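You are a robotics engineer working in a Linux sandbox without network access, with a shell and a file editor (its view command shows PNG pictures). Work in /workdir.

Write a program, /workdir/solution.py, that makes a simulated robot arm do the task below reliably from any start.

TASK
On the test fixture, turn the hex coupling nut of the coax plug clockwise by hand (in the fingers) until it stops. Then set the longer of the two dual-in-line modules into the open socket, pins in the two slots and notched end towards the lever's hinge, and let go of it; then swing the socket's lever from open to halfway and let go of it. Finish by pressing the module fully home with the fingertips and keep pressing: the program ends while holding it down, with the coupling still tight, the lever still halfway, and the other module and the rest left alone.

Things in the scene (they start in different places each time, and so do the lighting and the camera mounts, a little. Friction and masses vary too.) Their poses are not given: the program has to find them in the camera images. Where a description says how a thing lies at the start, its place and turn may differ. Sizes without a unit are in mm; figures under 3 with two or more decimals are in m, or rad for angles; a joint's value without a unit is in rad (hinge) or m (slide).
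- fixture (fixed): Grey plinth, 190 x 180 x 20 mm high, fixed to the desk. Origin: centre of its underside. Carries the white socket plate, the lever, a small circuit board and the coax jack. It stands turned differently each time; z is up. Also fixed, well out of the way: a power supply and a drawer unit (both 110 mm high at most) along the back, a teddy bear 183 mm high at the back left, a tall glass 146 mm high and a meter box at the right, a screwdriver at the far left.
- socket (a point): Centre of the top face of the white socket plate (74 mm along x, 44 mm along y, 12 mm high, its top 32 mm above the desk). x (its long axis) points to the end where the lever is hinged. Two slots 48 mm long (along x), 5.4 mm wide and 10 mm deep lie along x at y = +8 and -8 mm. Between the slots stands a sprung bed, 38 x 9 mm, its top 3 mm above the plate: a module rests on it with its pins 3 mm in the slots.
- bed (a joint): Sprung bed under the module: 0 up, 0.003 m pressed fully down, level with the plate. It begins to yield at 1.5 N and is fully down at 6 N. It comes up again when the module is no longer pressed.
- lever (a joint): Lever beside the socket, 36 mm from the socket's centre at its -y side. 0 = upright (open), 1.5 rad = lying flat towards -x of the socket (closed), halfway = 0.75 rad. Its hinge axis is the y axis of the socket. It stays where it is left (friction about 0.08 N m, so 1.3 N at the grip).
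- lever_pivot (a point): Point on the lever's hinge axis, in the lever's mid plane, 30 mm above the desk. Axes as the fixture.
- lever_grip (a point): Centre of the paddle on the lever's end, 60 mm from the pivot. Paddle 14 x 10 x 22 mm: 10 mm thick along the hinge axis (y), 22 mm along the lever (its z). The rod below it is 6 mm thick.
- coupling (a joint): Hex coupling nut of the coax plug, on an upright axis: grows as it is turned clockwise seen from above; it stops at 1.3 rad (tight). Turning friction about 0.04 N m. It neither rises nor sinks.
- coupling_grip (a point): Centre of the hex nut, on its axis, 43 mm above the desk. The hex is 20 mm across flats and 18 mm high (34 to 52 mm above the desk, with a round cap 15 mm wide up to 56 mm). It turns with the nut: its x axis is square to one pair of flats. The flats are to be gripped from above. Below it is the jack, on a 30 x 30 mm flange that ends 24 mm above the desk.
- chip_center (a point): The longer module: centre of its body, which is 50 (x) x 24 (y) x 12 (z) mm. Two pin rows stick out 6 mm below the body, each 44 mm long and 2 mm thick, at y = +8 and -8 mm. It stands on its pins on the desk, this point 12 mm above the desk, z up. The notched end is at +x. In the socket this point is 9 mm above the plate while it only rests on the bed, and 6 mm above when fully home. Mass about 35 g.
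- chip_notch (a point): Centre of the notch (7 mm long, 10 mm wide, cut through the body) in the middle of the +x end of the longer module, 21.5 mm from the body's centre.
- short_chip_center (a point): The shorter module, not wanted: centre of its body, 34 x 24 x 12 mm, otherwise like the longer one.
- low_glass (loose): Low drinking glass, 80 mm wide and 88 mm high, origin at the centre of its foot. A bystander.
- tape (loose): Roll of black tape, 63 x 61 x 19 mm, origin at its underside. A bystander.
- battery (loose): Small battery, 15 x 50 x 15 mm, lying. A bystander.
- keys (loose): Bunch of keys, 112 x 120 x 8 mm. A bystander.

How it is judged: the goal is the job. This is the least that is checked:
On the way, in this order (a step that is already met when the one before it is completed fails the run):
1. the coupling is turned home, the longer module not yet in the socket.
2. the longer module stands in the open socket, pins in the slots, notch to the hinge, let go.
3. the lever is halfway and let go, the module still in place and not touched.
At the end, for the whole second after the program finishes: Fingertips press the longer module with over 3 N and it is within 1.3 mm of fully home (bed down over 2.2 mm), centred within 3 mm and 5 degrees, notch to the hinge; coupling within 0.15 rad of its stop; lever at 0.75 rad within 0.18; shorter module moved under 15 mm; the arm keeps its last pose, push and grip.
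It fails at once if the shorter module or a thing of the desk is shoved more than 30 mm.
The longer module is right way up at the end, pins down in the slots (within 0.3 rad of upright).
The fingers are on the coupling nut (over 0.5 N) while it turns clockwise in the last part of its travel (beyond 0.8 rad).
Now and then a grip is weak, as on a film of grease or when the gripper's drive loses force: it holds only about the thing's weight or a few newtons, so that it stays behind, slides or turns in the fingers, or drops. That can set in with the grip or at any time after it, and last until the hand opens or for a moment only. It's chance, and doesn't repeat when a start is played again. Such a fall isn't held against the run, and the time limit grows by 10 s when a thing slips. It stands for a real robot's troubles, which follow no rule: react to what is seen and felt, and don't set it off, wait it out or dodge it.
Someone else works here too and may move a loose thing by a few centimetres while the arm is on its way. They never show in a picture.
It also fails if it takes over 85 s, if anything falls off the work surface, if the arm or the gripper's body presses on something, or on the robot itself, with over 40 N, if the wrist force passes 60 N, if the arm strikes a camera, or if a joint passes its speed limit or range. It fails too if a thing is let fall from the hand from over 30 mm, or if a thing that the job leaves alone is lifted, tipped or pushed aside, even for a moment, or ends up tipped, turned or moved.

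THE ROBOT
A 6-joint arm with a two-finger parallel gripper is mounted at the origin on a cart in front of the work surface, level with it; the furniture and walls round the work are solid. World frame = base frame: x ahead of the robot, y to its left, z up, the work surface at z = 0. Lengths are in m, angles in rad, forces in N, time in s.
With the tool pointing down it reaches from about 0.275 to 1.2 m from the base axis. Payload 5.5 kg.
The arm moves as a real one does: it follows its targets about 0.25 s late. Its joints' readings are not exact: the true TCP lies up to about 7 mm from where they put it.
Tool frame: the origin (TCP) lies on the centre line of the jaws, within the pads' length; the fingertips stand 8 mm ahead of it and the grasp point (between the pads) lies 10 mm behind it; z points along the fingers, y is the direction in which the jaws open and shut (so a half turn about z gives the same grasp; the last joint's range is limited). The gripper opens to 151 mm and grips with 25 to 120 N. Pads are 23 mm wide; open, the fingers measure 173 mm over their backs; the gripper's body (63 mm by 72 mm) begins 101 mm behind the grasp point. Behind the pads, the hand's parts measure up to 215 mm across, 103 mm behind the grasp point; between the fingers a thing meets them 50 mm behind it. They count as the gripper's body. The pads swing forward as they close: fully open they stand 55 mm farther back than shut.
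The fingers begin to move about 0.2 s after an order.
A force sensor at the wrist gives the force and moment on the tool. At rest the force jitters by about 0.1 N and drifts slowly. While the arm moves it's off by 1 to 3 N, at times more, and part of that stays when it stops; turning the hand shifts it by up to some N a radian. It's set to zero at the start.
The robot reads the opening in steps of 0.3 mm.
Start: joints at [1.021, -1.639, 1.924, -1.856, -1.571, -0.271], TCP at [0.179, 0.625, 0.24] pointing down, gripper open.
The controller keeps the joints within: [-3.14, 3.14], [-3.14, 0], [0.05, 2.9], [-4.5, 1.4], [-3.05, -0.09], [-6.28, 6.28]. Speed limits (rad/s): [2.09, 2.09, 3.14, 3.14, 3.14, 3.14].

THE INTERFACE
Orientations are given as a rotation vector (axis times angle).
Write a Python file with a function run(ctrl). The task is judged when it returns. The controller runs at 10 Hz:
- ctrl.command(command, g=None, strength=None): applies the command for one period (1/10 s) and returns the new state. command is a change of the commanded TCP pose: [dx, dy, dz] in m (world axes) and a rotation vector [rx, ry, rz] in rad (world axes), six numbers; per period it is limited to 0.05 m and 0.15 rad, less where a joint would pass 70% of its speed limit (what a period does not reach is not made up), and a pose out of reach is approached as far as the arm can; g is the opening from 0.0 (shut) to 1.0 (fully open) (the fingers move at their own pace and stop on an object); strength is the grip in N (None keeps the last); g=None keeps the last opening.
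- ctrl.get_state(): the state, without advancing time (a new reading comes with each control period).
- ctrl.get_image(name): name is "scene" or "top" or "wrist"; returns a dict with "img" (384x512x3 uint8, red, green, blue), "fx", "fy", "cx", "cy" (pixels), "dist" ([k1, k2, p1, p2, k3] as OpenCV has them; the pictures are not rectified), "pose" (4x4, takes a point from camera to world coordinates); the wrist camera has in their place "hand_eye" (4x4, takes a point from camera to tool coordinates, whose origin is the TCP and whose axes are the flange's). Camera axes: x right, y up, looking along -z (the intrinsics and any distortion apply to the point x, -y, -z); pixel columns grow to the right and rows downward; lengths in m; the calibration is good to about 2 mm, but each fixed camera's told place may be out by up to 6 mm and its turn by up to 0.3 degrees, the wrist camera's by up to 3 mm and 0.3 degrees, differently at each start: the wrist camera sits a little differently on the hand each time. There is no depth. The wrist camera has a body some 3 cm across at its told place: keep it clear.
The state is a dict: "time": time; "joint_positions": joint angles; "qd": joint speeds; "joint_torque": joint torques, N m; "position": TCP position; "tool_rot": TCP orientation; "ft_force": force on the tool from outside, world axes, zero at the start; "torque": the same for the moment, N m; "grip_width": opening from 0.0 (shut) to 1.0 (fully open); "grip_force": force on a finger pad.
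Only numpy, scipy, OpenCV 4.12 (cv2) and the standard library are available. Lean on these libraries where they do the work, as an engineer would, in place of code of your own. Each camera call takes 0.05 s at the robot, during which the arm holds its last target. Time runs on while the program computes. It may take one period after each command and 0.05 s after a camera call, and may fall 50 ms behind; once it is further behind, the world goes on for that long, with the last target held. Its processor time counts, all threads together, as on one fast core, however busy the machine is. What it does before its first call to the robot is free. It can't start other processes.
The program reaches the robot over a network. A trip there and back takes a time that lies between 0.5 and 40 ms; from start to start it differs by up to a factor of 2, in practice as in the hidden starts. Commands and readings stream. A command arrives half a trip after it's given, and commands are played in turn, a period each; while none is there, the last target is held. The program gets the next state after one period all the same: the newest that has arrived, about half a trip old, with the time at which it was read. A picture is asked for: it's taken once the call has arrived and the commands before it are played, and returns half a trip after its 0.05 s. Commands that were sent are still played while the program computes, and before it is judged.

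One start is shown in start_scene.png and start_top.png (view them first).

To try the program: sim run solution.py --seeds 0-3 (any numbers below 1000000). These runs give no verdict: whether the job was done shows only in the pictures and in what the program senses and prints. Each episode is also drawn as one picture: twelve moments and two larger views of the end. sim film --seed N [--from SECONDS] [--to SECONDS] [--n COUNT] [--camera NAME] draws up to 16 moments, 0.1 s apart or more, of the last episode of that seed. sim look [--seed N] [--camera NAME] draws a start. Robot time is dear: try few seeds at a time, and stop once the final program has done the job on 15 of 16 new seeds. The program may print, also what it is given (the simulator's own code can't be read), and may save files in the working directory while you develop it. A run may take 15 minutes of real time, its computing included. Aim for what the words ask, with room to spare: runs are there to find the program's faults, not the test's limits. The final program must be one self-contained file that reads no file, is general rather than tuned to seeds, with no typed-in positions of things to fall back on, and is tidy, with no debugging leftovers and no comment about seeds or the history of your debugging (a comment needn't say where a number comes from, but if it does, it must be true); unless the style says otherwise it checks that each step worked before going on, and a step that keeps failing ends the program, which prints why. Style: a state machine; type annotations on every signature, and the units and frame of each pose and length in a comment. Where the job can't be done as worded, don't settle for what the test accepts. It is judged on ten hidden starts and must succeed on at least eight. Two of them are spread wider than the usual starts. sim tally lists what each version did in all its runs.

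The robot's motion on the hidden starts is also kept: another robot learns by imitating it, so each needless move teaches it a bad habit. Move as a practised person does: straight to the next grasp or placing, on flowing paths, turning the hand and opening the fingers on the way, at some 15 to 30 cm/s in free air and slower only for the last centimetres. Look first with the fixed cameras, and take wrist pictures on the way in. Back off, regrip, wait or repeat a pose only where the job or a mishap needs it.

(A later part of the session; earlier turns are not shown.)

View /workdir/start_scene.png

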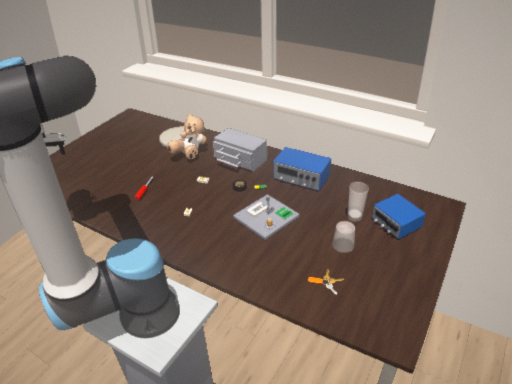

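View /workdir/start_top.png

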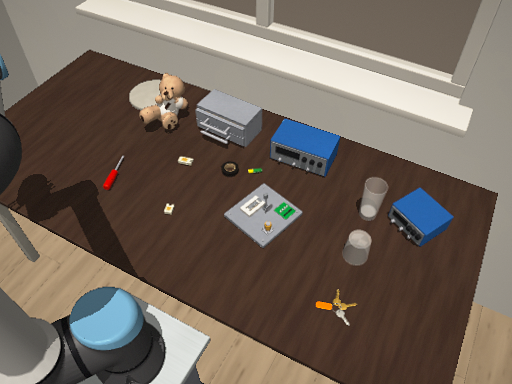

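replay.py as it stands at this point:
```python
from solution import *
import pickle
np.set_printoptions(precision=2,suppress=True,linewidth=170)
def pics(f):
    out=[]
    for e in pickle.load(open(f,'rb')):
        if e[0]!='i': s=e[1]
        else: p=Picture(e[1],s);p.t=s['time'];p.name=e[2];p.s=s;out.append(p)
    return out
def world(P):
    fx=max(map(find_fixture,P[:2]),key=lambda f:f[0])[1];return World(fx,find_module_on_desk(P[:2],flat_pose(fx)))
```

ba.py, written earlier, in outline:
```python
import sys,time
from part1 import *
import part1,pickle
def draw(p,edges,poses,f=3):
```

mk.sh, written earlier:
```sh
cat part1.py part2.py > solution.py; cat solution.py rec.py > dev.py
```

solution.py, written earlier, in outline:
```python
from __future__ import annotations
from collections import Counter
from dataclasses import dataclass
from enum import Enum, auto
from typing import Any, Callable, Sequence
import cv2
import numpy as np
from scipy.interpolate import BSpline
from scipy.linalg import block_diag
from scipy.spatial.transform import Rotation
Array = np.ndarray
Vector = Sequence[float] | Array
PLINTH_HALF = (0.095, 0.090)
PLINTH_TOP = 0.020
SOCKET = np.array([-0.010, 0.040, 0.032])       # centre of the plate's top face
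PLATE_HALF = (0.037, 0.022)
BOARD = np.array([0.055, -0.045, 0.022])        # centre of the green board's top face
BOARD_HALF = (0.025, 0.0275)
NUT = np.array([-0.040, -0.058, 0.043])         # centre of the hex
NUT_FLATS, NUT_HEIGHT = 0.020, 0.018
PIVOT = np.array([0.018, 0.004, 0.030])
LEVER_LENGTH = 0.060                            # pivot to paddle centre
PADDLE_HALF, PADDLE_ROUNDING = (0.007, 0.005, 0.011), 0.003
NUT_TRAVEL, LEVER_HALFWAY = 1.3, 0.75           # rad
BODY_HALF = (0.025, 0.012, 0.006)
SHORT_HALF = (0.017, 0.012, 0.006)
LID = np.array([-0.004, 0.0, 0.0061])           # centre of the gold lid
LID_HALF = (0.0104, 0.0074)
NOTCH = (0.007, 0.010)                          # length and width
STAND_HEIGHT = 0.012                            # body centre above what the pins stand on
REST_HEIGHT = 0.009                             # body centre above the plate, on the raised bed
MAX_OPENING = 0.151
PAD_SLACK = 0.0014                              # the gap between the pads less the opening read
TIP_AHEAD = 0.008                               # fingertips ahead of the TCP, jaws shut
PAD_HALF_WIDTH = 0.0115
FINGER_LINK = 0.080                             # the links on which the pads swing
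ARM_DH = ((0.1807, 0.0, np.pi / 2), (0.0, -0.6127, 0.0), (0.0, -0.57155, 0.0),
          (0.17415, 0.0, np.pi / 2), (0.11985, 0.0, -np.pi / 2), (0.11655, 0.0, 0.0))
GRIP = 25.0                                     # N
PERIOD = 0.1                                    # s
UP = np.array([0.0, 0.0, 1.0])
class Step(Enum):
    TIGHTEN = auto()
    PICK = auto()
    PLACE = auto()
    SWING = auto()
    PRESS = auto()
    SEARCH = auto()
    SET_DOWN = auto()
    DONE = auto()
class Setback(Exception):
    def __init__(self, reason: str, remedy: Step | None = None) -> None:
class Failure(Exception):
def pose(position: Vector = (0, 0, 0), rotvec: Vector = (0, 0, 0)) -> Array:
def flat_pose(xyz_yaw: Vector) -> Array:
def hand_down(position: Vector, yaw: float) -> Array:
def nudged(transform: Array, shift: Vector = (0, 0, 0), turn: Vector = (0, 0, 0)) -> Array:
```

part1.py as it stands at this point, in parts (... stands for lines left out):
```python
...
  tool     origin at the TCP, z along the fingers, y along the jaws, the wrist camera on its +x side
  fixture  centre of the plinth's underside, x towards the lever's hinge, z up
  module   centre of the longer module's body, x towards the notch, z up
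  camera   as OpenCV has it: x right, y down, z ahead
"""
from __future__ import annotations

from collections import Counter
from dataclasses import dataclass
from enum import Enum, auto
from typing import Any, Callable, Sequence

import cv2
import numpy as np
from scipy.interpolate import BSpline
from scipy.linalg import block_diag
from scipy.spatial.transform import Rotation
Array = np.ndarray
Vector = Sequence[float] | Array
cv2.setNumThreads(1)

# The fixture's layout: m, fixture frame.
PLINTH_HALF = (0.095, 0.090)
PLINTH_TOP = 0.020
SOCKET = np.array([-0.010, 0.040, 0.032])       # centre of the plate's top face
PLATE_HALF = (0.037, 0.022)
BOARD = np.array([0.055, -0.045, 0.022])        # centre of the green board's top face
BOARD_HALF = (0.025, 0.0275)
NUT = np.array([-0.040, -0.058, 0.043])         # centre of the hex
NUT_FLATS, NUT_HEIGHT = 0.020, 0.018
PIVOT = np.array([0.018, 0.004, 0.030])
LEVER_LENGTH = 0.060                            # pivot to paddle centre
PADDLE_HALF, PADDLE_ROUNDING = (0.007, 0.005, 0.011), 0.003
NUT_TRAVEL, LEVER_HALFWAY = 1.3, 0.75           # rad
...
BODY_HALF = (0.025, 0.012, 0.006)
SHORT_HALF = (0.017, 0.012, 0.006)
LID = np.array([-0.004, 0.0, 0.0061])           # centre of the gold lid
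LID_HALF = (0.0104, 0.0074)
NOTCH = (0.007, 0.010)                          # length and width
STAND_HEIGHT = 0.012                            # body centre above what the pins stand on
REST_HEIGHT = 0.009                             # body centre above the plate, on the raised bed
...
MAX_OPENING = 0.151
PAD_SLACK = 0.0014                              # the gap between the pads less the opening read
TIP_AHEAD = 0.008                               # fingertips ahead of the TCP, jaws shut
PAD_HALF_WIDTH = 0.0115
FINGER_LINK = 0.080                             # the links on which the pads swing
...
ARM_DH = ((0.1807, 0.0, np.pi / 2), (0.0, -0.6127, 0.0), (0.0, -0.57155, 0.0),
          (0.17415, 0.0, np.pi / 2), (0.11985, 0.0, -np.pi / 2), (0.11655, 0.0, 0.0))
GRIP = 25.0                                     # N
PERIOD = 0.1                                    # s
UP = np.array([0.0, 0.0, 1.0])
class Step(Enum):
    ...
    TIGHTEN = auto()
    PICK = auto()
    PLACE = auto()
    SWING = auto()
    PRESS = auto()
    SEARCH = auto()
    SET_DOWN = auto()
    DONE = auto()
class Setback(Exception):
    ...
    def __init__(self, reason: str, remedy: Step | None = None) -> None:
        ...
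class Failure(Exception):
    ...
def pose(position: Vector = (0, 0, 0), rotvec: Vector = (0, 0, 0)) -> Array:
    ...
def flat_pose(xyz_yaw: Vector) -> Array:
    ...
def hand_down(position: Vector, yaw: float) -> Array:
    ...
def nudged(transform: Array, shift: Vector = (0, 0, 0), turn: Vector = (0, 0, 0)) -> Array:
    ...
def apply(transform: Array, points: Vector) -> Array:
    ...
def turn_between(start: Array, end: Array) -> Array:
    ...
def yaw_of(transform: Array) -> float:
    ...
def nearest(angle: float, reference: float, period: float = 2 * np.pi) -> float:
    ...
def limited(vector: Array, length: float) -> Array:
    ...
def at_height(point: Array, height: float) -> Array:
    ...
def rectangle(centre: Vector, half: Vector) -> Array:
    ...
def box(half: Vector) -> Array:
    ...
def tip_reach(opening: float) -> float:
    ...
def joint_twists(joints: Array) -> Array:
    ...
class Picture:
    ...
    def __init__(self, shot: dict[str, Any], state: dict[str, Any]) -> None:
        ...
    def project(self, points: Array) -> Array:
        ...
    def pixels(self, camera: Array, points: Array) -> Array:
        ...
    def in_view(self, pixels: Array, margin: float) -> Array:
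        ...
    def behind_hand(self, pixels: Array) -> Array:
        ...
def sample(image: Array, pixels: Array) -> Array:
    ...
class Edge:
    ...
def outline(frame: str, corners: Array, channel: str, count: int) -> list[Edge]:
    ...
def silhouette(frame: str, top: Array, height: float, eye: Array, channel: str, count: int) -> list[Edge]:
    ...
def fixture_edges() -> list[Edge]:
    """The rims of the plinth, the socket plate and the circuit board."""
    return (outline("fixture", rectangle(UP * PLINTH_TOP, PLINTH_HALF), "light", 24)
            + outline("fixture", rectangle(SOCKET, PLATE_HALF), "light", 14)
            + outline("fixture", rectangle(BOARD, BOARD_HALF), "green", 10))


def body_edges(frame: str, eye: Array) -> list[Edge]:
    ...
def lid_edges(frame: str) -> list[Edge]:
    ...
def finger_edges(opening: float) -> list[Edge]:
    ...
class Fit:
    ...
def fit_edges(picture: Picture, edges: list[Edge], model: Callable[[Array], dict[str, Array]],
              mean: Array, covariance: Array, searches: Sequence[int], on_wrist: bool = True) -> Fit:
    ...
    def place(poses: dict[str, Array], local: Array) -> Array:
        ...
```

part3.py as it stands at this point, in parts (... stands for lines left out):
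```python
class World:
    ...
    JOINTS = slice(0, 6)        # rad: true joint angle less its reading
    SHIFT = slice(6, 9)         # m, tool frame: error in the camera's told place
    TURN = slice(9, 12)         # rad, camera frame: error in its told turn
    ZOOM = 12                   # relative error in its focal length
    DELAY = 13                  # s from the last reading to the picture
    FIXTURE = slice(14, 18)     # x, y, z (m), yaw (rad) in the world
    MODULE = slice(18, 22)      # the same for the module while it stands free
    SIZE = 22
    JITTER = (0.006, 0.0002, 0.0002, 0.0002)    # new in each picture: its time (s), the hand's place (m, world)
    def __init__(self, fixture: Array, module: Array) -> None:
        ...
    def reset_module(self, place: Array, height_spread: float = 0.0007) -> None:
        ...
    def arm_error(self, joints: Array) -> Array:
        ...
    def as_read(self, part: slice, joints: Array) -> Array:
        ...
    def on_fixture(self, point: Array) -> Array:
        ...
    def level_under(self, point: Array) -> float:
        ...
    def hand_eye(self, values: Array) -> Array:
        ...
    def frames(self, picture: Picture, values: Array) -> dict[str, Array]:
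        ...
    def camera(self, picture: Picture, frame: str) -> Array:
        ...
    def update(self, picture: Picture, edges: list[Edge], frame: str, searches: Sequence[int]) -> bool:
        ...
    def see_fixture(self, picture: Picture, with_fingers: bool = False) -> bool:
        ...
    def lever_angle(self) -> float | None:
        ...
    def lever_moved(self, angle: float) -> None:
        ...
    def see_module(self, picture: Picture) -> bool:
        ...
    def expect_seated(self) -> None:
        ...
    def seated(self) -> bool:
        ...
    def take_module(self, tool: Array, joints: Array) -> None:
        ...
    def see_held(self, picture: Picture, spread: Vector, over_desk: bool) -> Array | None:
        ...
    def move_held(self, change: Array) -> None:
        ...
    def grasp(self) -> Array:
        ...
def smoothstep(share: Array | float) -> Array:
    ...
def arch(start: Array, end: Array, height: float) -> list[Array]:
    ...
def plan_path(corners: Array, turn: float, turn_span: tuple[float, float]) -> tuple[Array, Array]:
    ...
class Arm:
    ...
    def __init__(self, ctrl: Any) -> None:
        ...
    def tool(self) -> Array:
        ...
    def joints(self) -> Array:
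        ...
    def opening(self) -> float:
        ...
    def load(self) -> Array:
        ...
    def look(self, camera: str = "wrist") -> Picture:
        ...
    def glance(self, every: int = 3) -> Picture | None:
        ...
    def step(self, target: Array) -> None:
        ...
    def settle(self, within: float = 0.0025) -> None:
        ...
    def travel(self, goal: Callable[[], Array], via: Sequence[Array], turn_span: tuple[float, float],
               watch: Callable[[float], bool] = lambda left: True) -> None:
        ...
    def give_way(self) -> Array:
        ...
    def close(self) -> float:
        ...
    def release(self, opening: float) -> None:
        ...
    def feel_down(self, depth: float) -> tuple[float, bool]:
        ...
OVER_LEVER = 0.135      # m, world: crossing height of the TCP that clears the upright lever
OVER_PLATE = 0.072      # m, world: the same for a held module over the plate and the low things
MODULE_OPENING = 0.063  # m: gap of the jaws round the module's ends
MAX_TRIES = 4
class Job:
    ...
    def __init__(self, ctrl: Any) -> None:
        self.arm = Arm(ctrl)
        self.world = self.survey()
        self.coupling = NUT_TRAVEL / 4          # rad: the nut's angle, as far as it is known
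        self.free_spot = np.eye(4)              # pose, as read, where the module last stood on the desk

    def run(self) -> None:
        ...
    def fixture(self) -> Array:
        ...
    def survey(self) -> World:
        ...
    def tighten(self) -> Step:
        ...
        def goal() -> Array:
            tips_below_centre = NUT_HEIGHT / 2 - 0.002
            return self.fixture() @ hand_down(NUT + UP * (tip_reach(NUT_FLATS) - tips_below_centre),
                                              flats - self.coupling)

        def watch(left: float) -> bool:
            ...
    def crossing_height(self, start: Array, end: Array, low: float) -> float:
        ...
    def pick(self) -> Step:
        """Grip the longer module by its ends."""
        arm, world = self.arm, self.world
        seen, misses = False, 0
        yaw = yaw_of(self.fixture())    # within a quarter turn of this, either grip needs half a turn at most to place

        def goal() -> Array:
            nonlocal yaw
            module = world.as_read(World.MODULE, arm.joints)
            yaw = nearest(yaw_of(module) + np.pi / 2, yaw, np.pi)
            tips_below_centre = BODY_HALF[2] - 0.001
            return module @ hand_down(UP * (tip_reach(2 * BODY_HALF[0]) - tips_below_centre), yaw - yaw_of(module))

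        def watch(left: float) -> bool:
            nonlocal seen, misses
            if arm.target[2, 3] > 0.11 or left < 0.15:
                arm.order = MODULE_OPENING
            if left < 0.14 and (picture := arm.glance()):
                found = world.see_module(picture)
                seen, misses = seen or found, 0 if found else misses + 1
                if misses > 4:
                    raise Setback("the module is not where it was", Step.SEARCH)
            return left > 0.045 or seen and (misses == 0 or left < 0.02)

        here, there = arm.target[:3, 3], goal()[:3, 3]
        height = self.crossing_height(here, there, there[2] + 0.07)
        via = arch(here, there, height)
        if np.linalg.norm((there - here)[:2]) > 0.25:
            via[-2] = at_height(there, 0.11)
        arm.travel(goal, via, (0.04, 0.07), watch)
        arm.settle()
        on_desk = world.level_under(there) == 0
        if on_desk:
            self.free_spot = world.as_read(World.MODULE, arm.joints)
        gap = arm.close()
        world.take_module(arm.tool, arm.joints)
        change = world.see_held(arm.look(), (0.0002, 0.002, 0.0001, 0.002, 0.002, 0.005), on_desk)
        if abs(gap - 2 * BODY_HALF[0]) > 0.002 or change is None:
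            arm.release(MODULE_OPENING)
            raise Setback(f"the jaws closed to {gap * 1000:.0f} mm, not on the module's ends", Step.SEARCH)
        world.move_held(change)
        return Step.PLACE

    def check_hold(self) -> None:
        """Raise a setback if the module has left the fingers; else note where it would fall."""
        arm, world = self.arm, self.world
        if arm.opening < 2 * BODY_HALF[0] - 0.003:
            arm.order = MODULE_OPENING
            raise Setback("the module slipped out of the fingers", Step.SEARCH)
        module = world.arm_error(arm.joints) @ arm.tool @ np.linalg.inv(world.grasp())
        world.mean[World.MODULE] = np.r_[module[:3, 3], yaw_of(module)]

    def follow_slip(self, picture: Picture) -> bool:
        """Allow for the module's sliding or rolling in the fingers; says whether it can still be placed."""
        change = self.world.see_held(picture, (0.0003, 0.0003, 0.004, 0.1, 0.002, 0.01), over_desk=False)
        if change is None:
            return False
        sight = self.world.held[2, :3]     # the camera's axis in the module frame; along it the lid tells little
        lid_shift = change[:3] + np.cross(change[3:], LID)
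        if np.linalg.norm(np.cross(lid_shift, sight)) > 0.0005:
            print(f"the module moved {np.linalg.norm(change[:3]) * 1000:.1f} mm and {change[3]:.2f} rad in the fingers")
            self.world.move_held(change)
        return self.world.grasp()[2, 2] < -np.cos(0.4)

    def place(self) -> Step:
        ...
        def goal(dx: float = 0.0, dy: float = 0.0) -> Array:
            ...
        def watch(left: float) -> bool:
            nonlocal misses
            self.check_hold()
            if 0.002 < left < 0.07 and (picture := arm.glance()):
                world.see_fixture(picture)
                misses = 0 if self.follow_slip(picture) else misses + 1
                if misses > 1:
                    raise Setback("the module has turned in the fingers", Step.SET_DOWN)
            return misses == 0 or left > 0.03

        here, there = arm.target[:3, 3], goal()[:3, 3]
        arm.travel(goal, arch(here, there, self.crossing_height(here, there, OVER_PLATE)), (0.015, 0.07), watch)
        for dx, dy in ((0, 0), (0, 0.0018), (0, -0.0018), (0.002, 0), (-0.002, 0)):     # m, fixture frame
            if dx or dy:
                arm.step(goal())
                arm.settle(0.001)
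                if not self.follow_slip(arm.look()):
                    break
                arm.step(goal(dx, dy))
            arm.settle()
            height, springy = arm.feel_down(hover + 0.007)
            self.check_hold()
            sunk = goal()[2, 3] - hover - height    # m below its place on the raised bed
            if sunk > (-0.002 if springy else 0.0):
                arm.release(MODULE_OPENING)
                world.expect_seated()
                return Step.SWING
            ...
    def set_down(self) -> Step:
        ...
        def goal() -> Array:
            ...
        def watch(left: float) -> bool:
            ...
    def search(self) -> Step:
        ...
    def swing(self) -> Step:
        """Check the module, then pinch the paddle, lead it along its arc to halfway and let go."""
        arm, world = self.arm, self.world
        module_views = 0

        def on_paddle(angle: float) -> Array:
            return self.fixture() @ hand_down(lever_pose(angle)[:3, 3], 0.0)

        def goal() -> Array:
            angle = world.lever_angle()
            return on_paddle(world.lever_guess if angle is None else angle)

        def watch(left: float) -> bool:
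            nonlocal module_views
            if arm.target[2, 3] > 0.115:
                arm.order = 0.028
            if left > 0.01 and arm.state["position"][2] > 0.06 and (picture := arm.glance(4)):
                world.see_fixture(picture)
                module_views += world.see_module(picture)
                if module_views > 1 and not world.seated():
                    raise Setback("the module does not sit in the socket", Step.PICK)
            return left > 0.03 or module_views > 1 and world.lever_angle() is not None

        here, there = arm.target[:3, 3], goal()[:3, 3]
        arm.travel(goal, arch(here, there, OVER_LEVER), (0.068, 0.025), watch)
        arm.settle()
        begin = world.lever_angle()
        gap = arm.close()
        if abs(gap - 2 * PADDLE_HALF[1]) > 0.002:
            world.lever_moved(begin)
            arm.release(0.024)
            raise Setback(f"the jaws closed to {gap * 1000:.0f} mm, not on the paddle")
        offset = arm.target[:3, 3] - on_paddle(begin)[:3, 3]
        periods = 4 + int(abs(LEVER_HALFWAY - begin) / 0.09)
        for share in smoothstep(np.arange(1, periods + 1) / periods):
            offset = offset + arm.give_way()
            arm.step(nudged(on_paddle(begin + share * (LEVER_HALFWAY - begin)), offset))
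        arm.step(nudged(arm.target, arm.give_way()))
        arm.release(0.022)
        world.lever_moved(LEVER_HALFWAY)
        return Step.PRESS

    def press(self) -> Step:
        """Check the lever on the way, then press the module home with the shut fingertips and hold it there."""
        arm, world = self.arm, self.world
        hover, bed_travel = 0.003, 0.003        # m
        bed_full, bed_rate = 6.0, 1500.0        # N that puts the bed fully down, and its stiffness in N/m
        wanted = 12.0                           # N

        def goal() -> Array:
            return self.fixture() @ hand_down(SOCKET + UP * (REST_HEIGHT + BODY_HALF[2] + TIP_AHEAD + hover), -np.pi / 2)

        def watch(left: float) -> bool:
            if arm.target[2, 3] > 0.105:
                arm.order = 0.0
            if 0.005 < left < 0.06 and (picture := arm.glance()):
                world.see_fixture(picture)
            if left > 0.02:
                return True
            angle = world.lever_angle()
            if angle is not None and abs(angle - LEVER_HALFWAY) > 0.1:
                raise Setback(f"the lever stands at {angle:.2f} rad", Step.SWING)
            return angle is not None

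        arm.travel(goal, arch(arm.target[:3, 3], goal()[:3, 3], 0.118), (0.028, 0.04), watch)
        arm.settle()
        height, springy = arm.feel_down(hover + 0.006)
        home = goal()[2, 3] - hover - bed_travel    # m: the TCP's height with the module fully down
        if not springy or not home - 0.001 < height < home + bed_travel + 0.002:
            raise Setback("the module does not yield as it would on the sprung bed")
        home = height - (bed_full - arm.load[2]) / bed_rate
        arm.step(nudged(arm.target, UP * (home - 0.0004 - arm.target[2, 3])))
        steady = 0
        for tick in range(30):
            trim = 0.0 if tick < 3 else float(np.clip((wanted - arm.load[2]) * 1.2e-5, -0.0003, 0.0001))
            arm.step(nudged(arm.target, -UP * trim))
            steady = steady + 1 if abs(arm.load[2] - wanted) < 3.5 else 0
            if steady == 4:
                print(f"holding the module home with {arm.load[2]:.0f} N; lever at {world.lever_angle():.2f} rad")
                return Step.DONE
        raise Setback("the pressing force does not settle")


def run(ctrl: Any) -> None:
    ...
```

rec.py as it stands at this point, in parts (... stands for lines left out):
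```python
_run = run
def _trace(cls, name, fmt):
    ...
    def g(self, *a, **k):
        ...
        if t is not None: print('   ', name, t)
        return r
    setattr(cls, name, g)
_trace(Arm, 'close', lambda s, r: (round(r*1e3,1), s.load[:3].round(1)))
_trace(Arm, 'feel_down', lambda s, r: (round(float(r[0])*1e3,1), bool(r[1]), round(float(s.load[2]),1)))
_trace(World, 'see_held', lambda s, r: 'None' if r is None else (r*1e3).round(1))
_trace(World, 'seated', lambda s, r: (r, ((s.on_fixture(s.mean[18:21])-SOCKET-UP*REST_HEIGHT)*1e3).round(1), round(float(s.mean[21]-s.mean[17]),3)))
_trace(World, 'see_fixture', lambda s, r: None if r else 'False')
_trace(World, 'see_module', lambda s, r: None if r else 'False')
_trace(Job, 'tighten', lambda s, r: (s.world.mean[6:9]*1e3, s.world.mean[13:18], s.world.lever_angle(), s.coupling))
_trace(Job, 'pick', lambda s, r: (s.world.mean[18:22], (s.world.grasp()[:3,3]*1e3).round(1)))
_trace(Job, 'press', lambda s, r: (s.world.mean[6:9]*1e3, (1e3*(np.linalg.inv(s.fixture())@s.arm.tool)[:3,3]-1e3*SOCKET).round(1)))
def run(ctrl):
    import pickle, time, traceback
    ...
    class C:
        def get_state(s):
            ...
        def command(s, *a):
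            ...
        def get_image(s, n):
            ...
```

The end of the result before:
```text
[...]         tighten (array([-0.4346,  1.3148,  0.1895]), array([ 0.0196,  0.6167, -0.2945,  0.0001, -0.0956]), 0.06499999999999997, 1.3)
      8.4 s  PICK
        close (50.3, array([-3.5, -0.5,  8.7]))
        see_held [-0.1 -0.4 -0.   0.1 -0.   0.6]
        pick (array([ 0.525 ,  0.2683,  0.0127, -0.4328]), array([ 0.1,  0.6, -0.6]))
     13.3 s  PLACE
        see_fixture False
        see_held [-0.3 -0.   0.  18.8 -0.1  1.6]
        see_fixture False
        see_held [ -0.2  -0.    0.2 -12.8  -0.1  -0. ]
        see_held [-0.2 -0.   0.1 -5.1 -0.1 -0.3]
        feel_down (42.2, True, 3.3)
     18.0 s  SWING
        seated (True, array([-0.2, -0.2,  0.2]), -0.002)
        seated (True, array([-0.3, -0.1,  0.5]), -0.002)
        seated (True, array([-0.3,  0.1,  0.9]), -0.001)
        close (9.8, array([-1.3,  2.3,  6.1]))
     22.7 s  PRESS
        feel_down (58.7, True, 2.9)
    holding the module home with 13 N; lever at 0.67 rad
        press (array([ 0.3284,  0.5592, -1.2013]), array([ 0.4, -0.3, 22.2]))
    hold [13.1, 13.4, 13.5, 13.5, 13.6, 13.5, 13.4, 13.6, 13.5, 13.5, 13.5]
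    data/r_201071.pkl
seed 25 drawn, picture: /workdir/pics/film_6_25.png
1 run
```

```bash
cd /workdir; cat > t3.py <<'E'
from replay import *
import solution as S,sys
from ba import draw
ims=[]
for f in ('data/r_181778.pkl','data/r_201071.pkl'):
    P=pics(f);w=world(P);log=pickle.load(open(f,'rb'));send=[e[1] for e in log if e[0]=='c'][-1]
    W=[p for p in P if p.name=='wrist' and np.linalg.norm(p.tool[:2,3]-w.mean[14:16])<.15]
    for p in W: w.see_fixture(p,p.t<6)
    m=np.r_[w.mean,np.zeros(7)];w0=world(P);C=block_diag(w0.covariance,np.eye(7)*.001**2)
    m[:13]=0
    for p in W:
        def model(v):
            fr=w.frames(p,np.r_[v[:22],v[29:]]);F=fr['fixture']
            return dict(tool=fr['tool']@pose((v[28],0,0)),board=F@pose(UP*v[27]),fixture=F@np.diag([1+v[22]/.095,1+v[22]/.09,1,1]),plate=F@pose(SOCKET+(v[23],v[24],0))@np.diag([1+v[25]/.037,1+v[26]/.022,1,1])@pose(-SOCKET))
        E=fixture_edges()
        for e in E[4:8]:e.frame='plate'
        for e in E[8:]:e.frame='board'
        if p.t<6:E+=finger_edges(p.opening)
        r=fit_edges(p,E,model,np.r_[m,0,0,0,0],block_diag(C,np.diag(w.JITTER)**2),(8,4,2))
        if r.support['fixture']>.6: m,C=r.mean[:29],r.covariance[:29,:29]
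    print(m*1e3);print(np.sqrt(np.diag(C))*1e3)
    w.mean=m[:22]
    print('press',1e3*((np.linalg.inv(w.as_read(World.FIXTURE,send['joint_positions']))@pose(send['position']))[:3,3]-SOCKET))
    # lever
    base=S.PIVOT.copy()
    for name,Q in (('before',[p for p in W if p.t<send['time']-8]),('after',W[-3:])):
        for dx in (-.002,-.001,0,.001,.002,.003):
            S.PIVOT=base+(dx,0,0);sc=sum(score_lever(p,w.camera(p,'fixture'))**3 for p in Q);print(name,dx,LEVER_ANGLES[sc.argmax()].round(3),sc.max().round(2))
    S.PIVOT=base
    for p in (W[2],W[-1]):
        c=w.camera(p,'fixture');a=LEVER_ANGLES[score_lever(p,c).argmax()];u0=p.pixels(c,lever_pose(a)[:3,3]*.6+PIVOT*.4).astype(int)
        im=cv2.resize(p.rgb[u0[1]-45:u0[1]+45,u0[0]-55:u0[0]+55,::-1].astype(np.uint8),None,fx=8,fy=8,interpolation=cv2.INTER_CUBIC)
        for u in p.pixels(c,np.vstack([apply(lever_pose(a),box(PADDLE_HALF)),PIVOT])): cv2.circle(im,tuple(((u-u0+(55.5,45.5))*8).astype(int)),3,(0,0,255),-1)
        ims.append(im)
    F=np.linalg.inv(w.as_read(World.FIXTURE,send['joint_positions']))
    for e in log:
        if e[0]=='c' and send['time']-8<e[1]['time']<send['time']-5.3:
            s=e[1];q=apply(F,s['position'])-PIVOT;print(round(s['time'],1),round(np.arctan2(-q[0],q[2]),3),round(np.hypot(q[0],q[2])*1e3,1),round(s['grip_width']*151,1),F[:3,:3]@s['ft_force'])
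cv2.imwrite('v.png',np.vstack([np.hstack(ims[:2]),np.hstack(ims[2:])]))
E
python3 t3.py
```

View /workdir/v.png

```text
[    0.11     2.71     3.24     0.25     1.31    -0.09    -0.52     0.28    -0.45     1.12     1.51     0.54     0.64     8.33   552.77    11.2      0.14
  -193.13   538.87   216.87    12.   -1675.52    -0.47     0.27    -0.56     0.64     0.74     0.64     0.02]
[  2.93   1.8    1.49   1.65   1.2    2.1    0.52   0.36   1.     1.44   1.2    1.85   2.27   1.71   0.79   1.73   0.48   3.38   8.     8.     0.7  150.
   0.09   0.09   0.09   0.06   0.07   0.24   0.37]
press [ 0.65 -0.29 20.97]
before -0.002 0.035 2.01
before -0.001 0.05 1.97
before 0 0.065 1.89
before 0.001 0.08 1.77
before 0.002 0.11 1.68
before 0.003 0.125 1.66
after -0.002 0.62 0.96
after -0.001 0.65 1.04
after 0 0.665 1.13
after 0.001 0.695 1.13
after 0.002 0.71 1.14
after 0.003 0.74 1.1
20.0 0.494 57.1 61.5 [-0.2  -0.61 -0.38]
20.1 0.413 67.6 61.5 [-1.12  0.8   0.46]
20.2 0.357 77.3 61.5 [0.75 2.48 0.77]
20.3 0.316 85.2 61.5 [-1.01 -0.14  0.65]
20.5 0.267 94.3 38.0 [-0.43 -0.23  0.69]
20.6 0.246 97.6 26.8 [ 0.27 -0.6  -0.15]
20.7 0.222 99.9 26.5 [-0.21 -0.54 -0.14]
20.8 0.198 101.4 26.5 [1.05 0.9  0.81]
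20.9 0.161 102.3 26.5 [ 0.21 -0.28  0.74]
21.1 0.142 102.3 26.5 [ 0.38 -0.94 -0.19]
21.1 0.119 101.9 26.5 [ 0.95 -0.53 -0.15]
21.2 0.096 100.6 26.5 [ 0.74  0.61 -0.03]
21.4 0.064 96.1 26.5 [-0.47 -0.24  0.75]
21.5 0.052 91.8 26.5 [-0.11 -0.38  0.83]
21.6 0.049 85.7 26.5 [-0.07 -0.89 -1.49]
21.7 0.05 79.0 26.5 [ 0.12 -1.43 -0.46]
21.8 0.054 72.7 26.5 [ 0.29 -1.17 -0.35]
21.9 0.058 67.4 26.5 [ 0.18 -0.09 -0.5 ]
22.0 0.062 63.8 26.5 [-0.2  -0.11  0.12]
22.1 0.063 61.9 26.5 [ 0.3  -0.51 -0.25]
22.2 0.064 61.0 26.5 [-0.36  0.08  0.04]
22.3 0.064 60.5 26.5 [-0.05 -0.23  0.07]
22.4 0.065 60.3 13.7 [ 0.16 -0.22  0.01]
22.5 0.06 60.5 8.4 [-1.28 -1.45  5.79]
22.6 0.059 60.5 8.4 [-1.89 -1.52  6.26]
[   0.24    2.43    0.72    1.28   -0.21    0.93    0.45    0.69   -0.13   -0.27    5.7    -0.01    0.6    16.48  616.86 -294.59    0.17  -95.3   513.95
  264.91   12.   -418.88   -0.07   -0.27   -0.34    0.85    0.63    1.09    0.22]
[  2.89   1.89   1.82   1.91   1.27   2.09   0.56   0.34   1.06   1.58   1.16   1.86   2.37   1.83   1.23   1.97   0.48   3.36   8.     8.     0.7  150.
   0.1    0.09   0.1    0.06   0.06   0.27   0.41]
press [ 0.56 -0.33 22.64]
before -0.002 0.035 0.69
before -0.001 0.05 0.73
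before 0 0.065 0.74
before 0.001 0.08 0.77
before 0.002 0.095 0.78
before 0.003 0.11 0.76
after -0.002 0.62 1.15
after -0.001 0.65 1.16
after 0 0.665 1.02
after 0.001 0.695 0.81
after 0.002 0.71 0.59
after 0.003 0.725 0.32
18.4 0.833 38.2 61.5 [-0.79  0.08 -2.36]
18.5 0.602 49.2 61.5 [-0.3  -0.02  0.41]
18.7 0.402 70.1 61.5 [-0.55 -0.65 -0.31]
18.8 0.354 79.1 61.5 [ 0.05 -0.12  0.76]
18.9 0.317 86.5 61.5 [0.16 0.75 0.59]
19.0 0.285 92.5 50.0 [0.25 0.57 0.1 ]
19.2 0.242 98.9 26.8 [0.27 0.08 0.38]
19.3 0.22 101.3 26.5 [-0.95 -0.38  0.44]
19.4 0.196 102.8 26.5 [-0.4  -0.05 -0.07]
19.5 0.171 103.5 26.5 [-0.55 -0.7   0.96]
19.6 0.133 103.4 26.5 [-1.11 -0.29  0.86]
19.7 0.113 103.0 26.5 [0.79 0.29 1.09]
19.8 0.091 101.8 26.5 [ 0.35 -0.38  1.19]
19.9 0.071 98.9 26.5 [1.12 0.65 0.95]
20.1 0.054 90.4 26.5 [ 0.83 -0.68  1.49]
20.2 0.051 85.0 26.5 [-0.33 -0.22  0.91]
20.3 0.051 79.0 26.5 [ 0.06 -0.03 -0.34]
20.4 0.054 73.1 26.5 [-0.21  0.02  1.42]
20.5 0.058 67.9 26.5 [-0.31  0.93  1.24]
20.6 0.062 64.2 26.5 [-0.3   0.05  0.19]
20.7 0.064 62.2 26.5 [-0.26  0.2   0.71]
20.8 0.065 61.2 26.5 [-0.18 -0.18  0.35]
20.9 0.065 60.8 26.5 [-0.41 -0.33  0.79]
21.0 0.065 60.6 14.8 [-0.22 -0.15  0.76]
```

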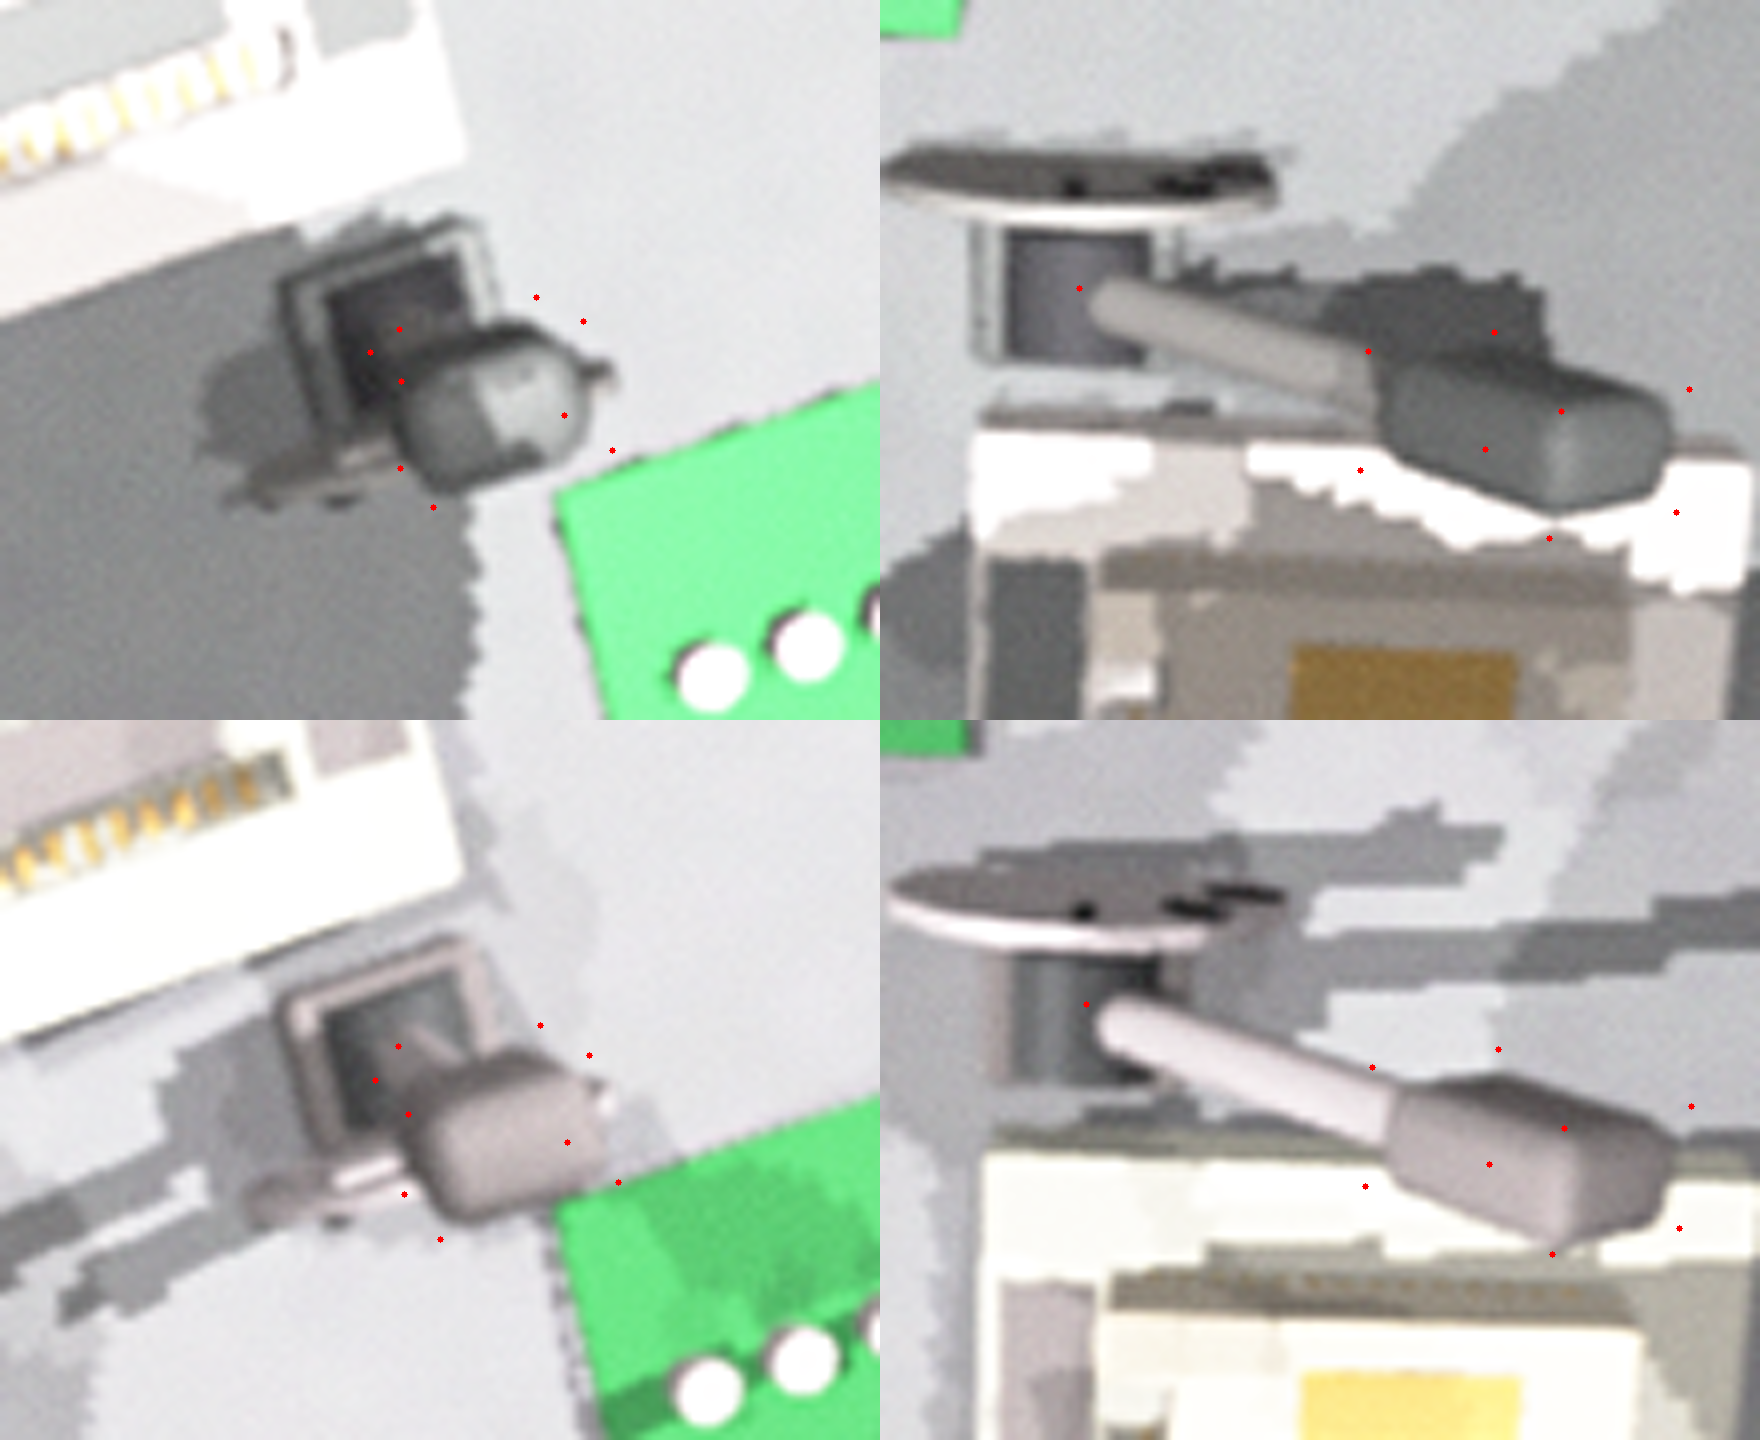

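```bash
cd /workdir; sed -i "s/send\['time'\]-8<e\[1\]\['time'\]<send\['time'\]-5.3/send['time']-7.7<e[1]['time']+0<send['time']-5.3 and 0 or (22.4 if f[8]=='8' else 21)<e[1]['time']<(24.6 if f[8]=='8' else 23.2)/" t3.py; python3 t3.py | grep '^2'
```

```text
Traceback (most recent call last):
  File "/workdir/t3.py", line 37, in <module>
    if e[0]=='c' and send['time']-7.7<e[1]['time']+0<send['time']-5.3 and 0 or (22.4 if f[8]=='8' else 21)<e[1]['time']<(24.6 if f[8]=='8' else 23.2):
                                                                                                           ~~~~^^^^^^^^
KeyError: 'time'
```

```bash
cd /workdir; sed -i "s/if e\[0\]=='c' and send.*/if e[0]=='c' and (22.4 if f[8]=='8' else 21)<e[1]['time']<(24.6 if f[8]=='8' else 23.2):/" t3.py; python3 t3.py | grep '^2'
```

```text
22.4 0.065 60.3 13.7 [ 0.16 -0.22  0.01]
22.5 0.06 60.5 8.4 [-1.28 -1.45  5.79]
22.6 0.059 60.5 8.4 [-1.89 -1.52  6.26]
22.7 0.059 60.5 8.4 [-1.32 -1.53  5.72]
22.8 0.063 60.5 8.4 [ 0.62 -1.22  3.79]
22.9 0.079 60.5 8.4 [ 3.5  -1.09  1.15]
23.0 0.112 60.5 8.4 [ 4.81 -1.48 -0.15]
23.1 0.163 60.5 8.4 [ 4.08 -0.76  2.17]
23.2 0.229 60.4 8.4 [3.79 0.04 5.21]
23.3 0.305 60.3 8.4 [ 2.33 -0.86  7.38]
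23.4 0.386 60.3 8.4 [ 0.78 -0.29 11.22]
23.5 0.471 60.1 8.4 [-0.58 -0.63 12.88]
23.6 0.55 60.1 8.4 [-1.03 -0.68 13.2 ]
23.7 0.617 60.1 8.4 [-1.03 -0.93 10.8 ]
23.8 0.666 60.2 8.4 [ 0.43 -0.28  7.64]
23.9 0.695 60.3 8.4 [ 2.06 -0.82  4.77]
24.0 0.709 60.4 8.4 [ 3.26 -0.89  2.93]
24.1 0.731 60.5 20.1 [ 0.01 -0.36 -0.01]
24.2 0.735 60.7 20.7 [-0.02 -0.24 -0.26]
24.3 0.718 62.1 20.7 [-0.03 -0.27  0.14]
24.4 0.664 66.3 20.7 [ 0.31 -0.24 -0.81]
24.5 0.592 72.8 20.7 [ 0.19 -1.09 -0.3 ]
21.1 0.061 60.7 8.4 [-1.49  2.42  6.19]
21.2 0.061 60.7 8.4 [-1.77  2.31  6.83]
21.3 0.061 60.7 8.4 [-1.27  2.31  6.59]
21.4 0.064 60.7 8.4 [0.56 2.19 4.84]
21.5 0.079 60.8 8.4 [3.49 2.08 2.76]
21.6 0.108 60.8 8.4 [5.18 2.27 1.8 ]
21.7 0.158 60.7 8.4 [4.89 2.62 4.54]
21.8 0.223 60.7 8.4 [3.35 2.75 7.94]
21.9 0.298 60.7 8.4 [ 2.23  4.05 11.22]
22.0 0.379 60.6 8.4 [ 0.61  4.99 14.55]
22.1 0.462 60.6 8.4 [-0.87  5.29 15.56]
22.2 0.542 60.6 8.4 [-1.97  3.99 16.18]
22.3 0.609 60.6 8.4 [-2.54  4.06 14.52]
22.4 0.659 60.7 8.4 [-1.83  2.84 11.6 ]
22.5 0.689 60.8 8.4 [0.21 2.44 8.81]
22.6 0.703 60.8 8.4 [1.35 1.83 7.78]
22.7 0.725 60.9 19.6 [-0.74 -0.11  0.65]
22.8 0.731 61.0 20.7 [-0.42 -0.07  0.54]
22.9 0.716 62.3 20.7 [-0.05 -0.08 -0.13]
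23.0 0.665 66.3 20.7 [-0.15 -0.18 -1.25]
23.1 0.594 72.8 20.7 [ 0.55  0.12 -0.9 ]
```

```bash
cd /workdir; python3 - <<'E'
s=open('part1.py').read()
s=s.replace("BOARD = np.array([0.055, -0.045, 0.022]) ","BOARD = np.array([0.055, -0.045, 0.0227])")
s=s.replace('''    """The rims of the plinth, the socket plate and the circuit board."""
    return (outline("fixture", rectangle(UP * PLINTH_TOP, PLINTH_HALF), "light", 24)
            + outline("fixture", rectangle(SOCKET, PLATE_HALF), "light", 14)
            + outline("fixture", rectangle(BOARD, BOARD_HALF), "green", 10))''','''    """The rims of the plinth, the socket plate and the circuit board, where they appear in pictures."""
    rounding, glare = 0.0003, 0.0007    # m by which the plinth looks smaller and the white plate larger
    return (outline("fixture", rectangle(UP * PLINTH_TOP, np.subtract(PLINTH_HALF, rounding)), "light", 24)
            + outline("fixture", rectangle(SOCKET, np.add(PLATE_HALF, glare)), "light", 8)
            + outline("fixture", rectangle(BOARD, BOARD_HALF), "green", 12))''')
s=s.replace("from collections import Counter","from collections import Counter, deque")
open('part1.py','w').write(s)
s=open('part3.py').read()
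s=s.replace("tips_below_centre = NUT_HEIGHT / 2 - 0.002","tips_below_centre = NUT_HEIGHT / 2 - 0.003").replace("tips_below_centre = BODY_HALF[2] - 0.001","tips_below_centre = BODY_HALF[2] - 0.002")
s=s.replace("hover, bed_travel = 0.003, 0.003        # m","hover, bed_travel = 0.0045, 0.003       # m").replace("home + bed_travel + 0.002:","home + bed_travel + 0.0035:").replace("not home - 0.001 <","not home - 0.0015 <")
a=s.index("        periods = 4 + int(");b=s.index("        arm.release(0.022)")
s=s[:a]+'''        swing = (LEVER_HALFWAY - begin) * 1.06      # rad: the paddle creeps a little as it turns between the pads
        periods = 4 + int(abs(swing) / 0.08)
        for share in smoothstep(np.arange(1, periods + 3) / periods):
            angle = begin + share * swing
            ease, tangent = arm.give_way(), (self.fixture() @ lever_pose(angle))[:3, 0]
            offset = offset + ease - tangent * (ease @ tangent)
            arm.step(nudged(on_paddle(angle), offset))
'''+s[b:]
a=s.index("    def check_hold");b=s.index("    def follow_slip")
s=s[:a]+'''    def check_hold(self) -> None:
        """Raise a setback if the module has left the fingers, noting where it will have fallen."""
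        arm, world = self.arm, self.world
        self.trail.append(world.arm_error(arm.joints) @ arm.tool @ np.linalg.inv(world.grasp()))
        if arm.opening > 2 * BODY_HALF[0] - 0.003:
            return
        arm.order = MODULE_OPENING
        spot = self.trail[0][:3, 3]
        world.reset_module(np.r_[at_height(spot, world.level_under(spot) + STAND_HEIGHT), yaw_of(self.trail[0])])
        near_fixture = np.all(np.abs(world.on_fixture(spot)[:2]) < np.add(PLINTH_HALF, 0.04))
        raise Setback("the module slipped out of the fingers", Step.SEARCH if near_fixture else Step.PICK)

'''+s[b:]
s=s.replace('''last stood on the desk
''','''last stood on the desk
        self.trail: deque[Array] = deque(maxlen=3)      # the held module's last poses, world
''')
s=s.replace('''        world.move_held(change)
        return Step.PLACE''','''        world.move_held(change)
        self.trail.clear()
        return Step.PLACE''')
s=s.replace('''        arm.release(MODULE_OPENING)
        return Step.SEARCH
''','''        arm.release(MODULE_OPENING)
        world.reset_module(np.r_[at_height(self.trail[-1][:3, 3], STAND_HEIGHT), yaw_of(self.trail[-1])])
        return Step.PICK
''')
open('part3.py','w').write(s)
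s=open('rec.py').read()
s=s.replace("_trace(World, 'see_fixture'","#")
open('rec.py','w').write(s)
E
sh mk.sh; sim run dev.py --seeds 8-13 | grep -v 'seated (True'
```

```text
seed 8: ran (29.12 s, 0.16 s of it while the program computed)
  peaks (forces smoothed over 0.04 s; joint_speed as a share of its limit): {'wrist_N': 13.39, 'joint_speed': 0.41}; upsets: ['chip was moved 16 mm at 10.0 s']
  printed:
      0.0 s  TIGHTEN
        close (19.8, array([-0.8,  2.7,  6.8]))
        tighten (array([-0.2296,  0.4721, -0.5651]), array([ 0.0056,  0.6437, -0.1537,  0.0001,  0.1997]), 0.07999999999999999, 1.3)
      7.9 s  PICK
        see_module False
        see_module False
        close (50.3, array([-1.9, -0.6,  7.4]))
        see_held [ 0.2  0.3 -0.  -0.   0.1  0.2]
        pick (array([ 0.4843,  0.2505,  0.0123, -2.963 ]), array([-0.2, -0.4,  0.4]))
     12.3 s  PLACE
        see_held [ 0.1  0.  -0.4 10.2  0.  -0.2]
        see_held [ 0.1 -0.  -0.6  3.   0.  -0.9]
        see_held [ 0.1 -0.  -0.5  7.3  0.  -0.9]
        feel_down (44.1, True, 3.0)
     17.6 s  SWING
        see_module False
        close (9.8, array([-2.3,  2.1,  5.5]))
     22.6 s  PRESS
        feel_down (58.7, True, 2.9)
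    holding the module home with 11 N; lever at 0.72 rad
        press (array([-0.4102,  0.812 ,  0.0305]), array([ 0.4, -0.4, 21.7]))
    hold [11.7, 11.3, 11.7, 11.9, 11.9, 11.8, 11.8, 11.8, 11.8, 11.8, 11.8]
    data/r_207617.pkl
seed 9: ran (37.38 s, 0.12 s of it while the program computed)
  peaks (forces smoothed over 0.04 s; joint_speed as a share of its limit): {'wrist_N': 10.6, 'joint_speed': 0.45}; upsets: ['chip was moved 22 mm at 14.6 s']
  printed:
      0.0 s  TIGHTEN
      6.6 s  setback: the camera did not find what it looked for
      6.6 s  TIGHTEN
        close (20.7, array([-2.1,  4. ,  9.3]))
        tighten (array([ 0.0001, -1.5938, -1.6183]), array([ 0.0126,  0.5041, -0.1755,  0.0002,  0.1922]), 0.0049999999999999906, 1.3)
     12.2 s  PICK
        see_module False
        close (50.3, array([-3.4, -2.1,  9.9]))
        see_held [ 0.1 -0.1 -0.  -0.   0.   0. ]
        pick (array([0.3679, 0.3074, 0.0125, 0.53  ]), array([-0.1,  0.1,  0.3]))
     17.0 s  PLACE
        see_held [ 0.   0.  -0.1  2.6  0.  -1.1]
        see_held [ 0.1  0.   0.1 11.   0.  -0.8]
        see_held [ 0.1  0.   0.1  3.5  0.  -0.2]
        feel_down (44.3, True, 3.4)
     21.6 s  SWING
        see_module False
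        see_module False
        see_module False
        see_module False
        see_module False
        see_module False
        see_module False
        see_module False
        see_module False
     25.9 s  setback: the camera did not find what it looked for
     25.9 s  SWING
        see_module False
        see_module False
        see_module False
        see_module False
        see_module False
        see_module False
     28.9 s  setback: the camera did not find what it looked for
     28.9 s  SWING
        see_module False
        see_module False
        see_module False
        see_module False
        see_module False
        see_module False
        see_module False
     31.9 s  setback: the camera did not find what it looked for
     31.9 s  SWING
        see_module False
        see_module False
        see_module False
        see_module False
        see_module False
        see_module False
     35.0 s  setback: the camera did not find what it looked for
    Stopped: SWING went wrong 4 times, last because the camera did not find what it looked for
    hold [-0.5, -0.6, -0.7, -0.7, -0.6, -0.6, -0.6, -0.7, -0.6, -0.6, -0.6]
    data/r_208887.pkl
seed 10: ran (19.81 s, 0.18 s of it while the program computed)
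  peaks (forces smoothed over 0.04 s; joint_speed as a share of its limit): {'wrist_N': 1.32, 'joint_speed': 0.32}
  printed:
      0.0 s  TIGHTEN
      6.4 s  setback: the camera did not find what it looked for
      6.4 s  TIGHTEN
     10.0 s  setback: the camera did not find what it looked for
     10.0 s  TIGHTEN
     13.7 s  setback: the camera did not find what it looked for
     13.7 s  TIGHTEN
     17.3 s  setback: the camera did not find what it looked for
    Stopped: TIGHTEN went wrong 4 times, last because the camera did not find what it looked for
    hold [-0.2, -0.1, -0.2, -0.2, -0.3, -0.2, -0.2, -0.1, -0.2, -0.2, -0.3]
    data/r_193877.pkl
seed 11: ran (28.98 s, 0.17 s of it while the program computed)
  peaks (forces smoothed over 0.04 s; joint_speed as a share of its limit): {'wrist_N': 31.17, 'joint_speed': 0.55}
  printed:
      0.0 s  TIGHTEN
        close (19.8, array([ 2.2, -0.5,  5.1]))
        tighten (array([ 1.2242, -0.2759, -1.4101]), array([ 0.0091,  0.5016, -0.0219, -0.0001, -0.3353]), 0.0049999999999999906, 1.3)
      7.3 s  PICK
        close (50.3, array([-1.9, -1. ,  7.8]))
        see_held [-0.1  0.6 -0.   0.1 -0.1 -0.3]
        pick (array([ 0.3746,  0.3034,  0.0125, -1.3454]), array([ 0.1, -0.2,  0.4]))
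     11.3 s  PLACE
        see_held [-0.1 -0.1 -0.8 49.5 -0.   0.4]
        see_held [-0.  -0.  -0.8 51.   0.   0.3]
        see_held [-0.1 -0.1 -0.7 37.6 -0.   0.3]
        feel_down (47.9, False, 3.9)
    the pins missed the slots, 4.3 mm high
        see_held [-0.1 -0.1 -1.  36.6 -0.   0.4]
        feel_down (49.1, False, 20.0)
    the pins missed the slots, 5.5 mm high
        see_held [-0.1 -0.  -1.3 21.7 -0.   0.5]
        feel_down (43.0, False, 29.7)
     17.2 s  SWING
        close (9.8, array([-4.4, -6.6,  7.8]))
     22.2 s  PRESS
        feel_down (57.9, True, 2.5)
    holding the module home with 11 N; lever at 0.71 rad
        press (array([ 0.7417, -1.1137, -0.3   ]), array([ 1. , -0.1, 23. ]))
    hold [10.8, 10.5, 10.4, 10.4, 10.3, 10.4, 10.4, 10.3, 10.3, 10.3, 10.4]
    data/r_205571.pkl
seed 12: ran (28.5 s, 0.14 s of it while the program computed)
  peaks (forces smoothed over 0.04 s; joint_speed as a share of its limit): {'wrist_N': 16.9, 'joint_speed': 0.42}
  printed:
      0.0 s  TIGHTEN
        close (20.1, array([-6.7,  5.5, 14.7]))
        tighten (array([-1.4141, -0.2275,  0.2534]), array([ 0.0169,  0.4792, -0.1466,  0.0003, -0.2273]), 0.01999999999999999, 1.3)
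      7.5 s  PICK
        see_module False
        close (50.3, array([-2.5, -0.2,  7.2]))
        see_held [-0.   0.2  0.   0.1 -0.   0.1]
        pick (array([ 0.5385,  0.3084,  0.0126, -0.2714]), array([ 0. , -0. ,  0.4]))
     12.1 s  PLACE
        see_held [ 0.1 -0.  -0.4  5.2  0.   0.1]
        see_held [  0.1   0.   -0.  -16.1   0.   -0.4]
        see_held [  0.1   0.   -0.1 -15.1   0.   -0.6]
        feel_down (43.8, True, 3.6)
     16.5 s  SWING
        close (9.8, array([-1.3,  1.4,  6.9]))
     21.5 s  PRESS
        feel_down (58.3, True, 3.4)
    holding the module home with 11 N; lever at 0.72 rad
        press (array([-1.2663, -0.4958,  0.2241]), array([ 0.3, -0.1, 21.5]))
    hold [11.6, 11.9, 12.2, 12.3, 12.3, 12.3, 12.3, 12.4, 12.3, 12.3, 12.4]
    data/r_201899.pkl
seed 13: ran (27.72 s, 0.12 s of it while the program computed)
  peaks (forces smoothed over 0.04 s; joint_speed as a share of its limit): {'wrist_N': 27.92, 'joint_speed': 0.42}; upsets: ['chip was moved 32 mm at 2.2 s']
  printed:
      0.0 s  TIGHTEN
        close (20.1, array([-15.2,   5.7,  22.8]))
        tighten (array([-1.1027, -1.0521,  1.3961]), array([ 0.0084,  0.6097, -0.0898,  0.0002, -0.1706]), 0.0049999999999999906, 1.3)
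      7.7 s  PICK
        close (50.3, array([-2.4, -0.1,  7.9]))
        see_held [-0.2  0.2  0.  -0.1 -0.  -0.9]
        pick (array([0.5672, 0.1589, 0.0125, 2.5581]), array([ 0.2, -0.5,  0.5]))
     11.5 s  PLACE
        see_held [-0.4 -0.1  0.2 24.8 -0.1  0.3]
        see_held [-0.4 -0.1  0.2 27.2 -0.1  0.1]
        see_held [-0.4 -0.1  0.3 27.7 -0.1  0.4]
        feel_down (43.3, True, 3.4)
     16.4 s  SWING
        see_module False
        close (9.8, array([-1.4,  1.7,  5.8]))
     21.3 s  PRESS
        feel_down (58.2, True, 3.0)
    holding the module home with 15 N; lever at 0.72 rad
        press (array([ 0.175 , -0.9131, -0.0109]), array([ 0.5, -0.1, 21.1]))
    hold [14.8, 14.6, 14.6, 14.5, 14.6, 14.4, 14.5, 14.6, 14.5, 14.6, 14.5]
    data/r_182730.pkl
seed 8 drawn, picture: /workdir/pics/film_12_8.png
seed 9 drawn, picture: /workdir/pics/film_12_9.png
seed 10 drawn, picture: /workdir/pics/film_12_10.png
seed 11 drawn, picture: /workdir/pics/film_12_11.png
seed 12 drawn, picture: /workdir/pics/film_12_12.png
seed 13 drawn, picture: /workdir/pics/film_12_13.png
6 run
```

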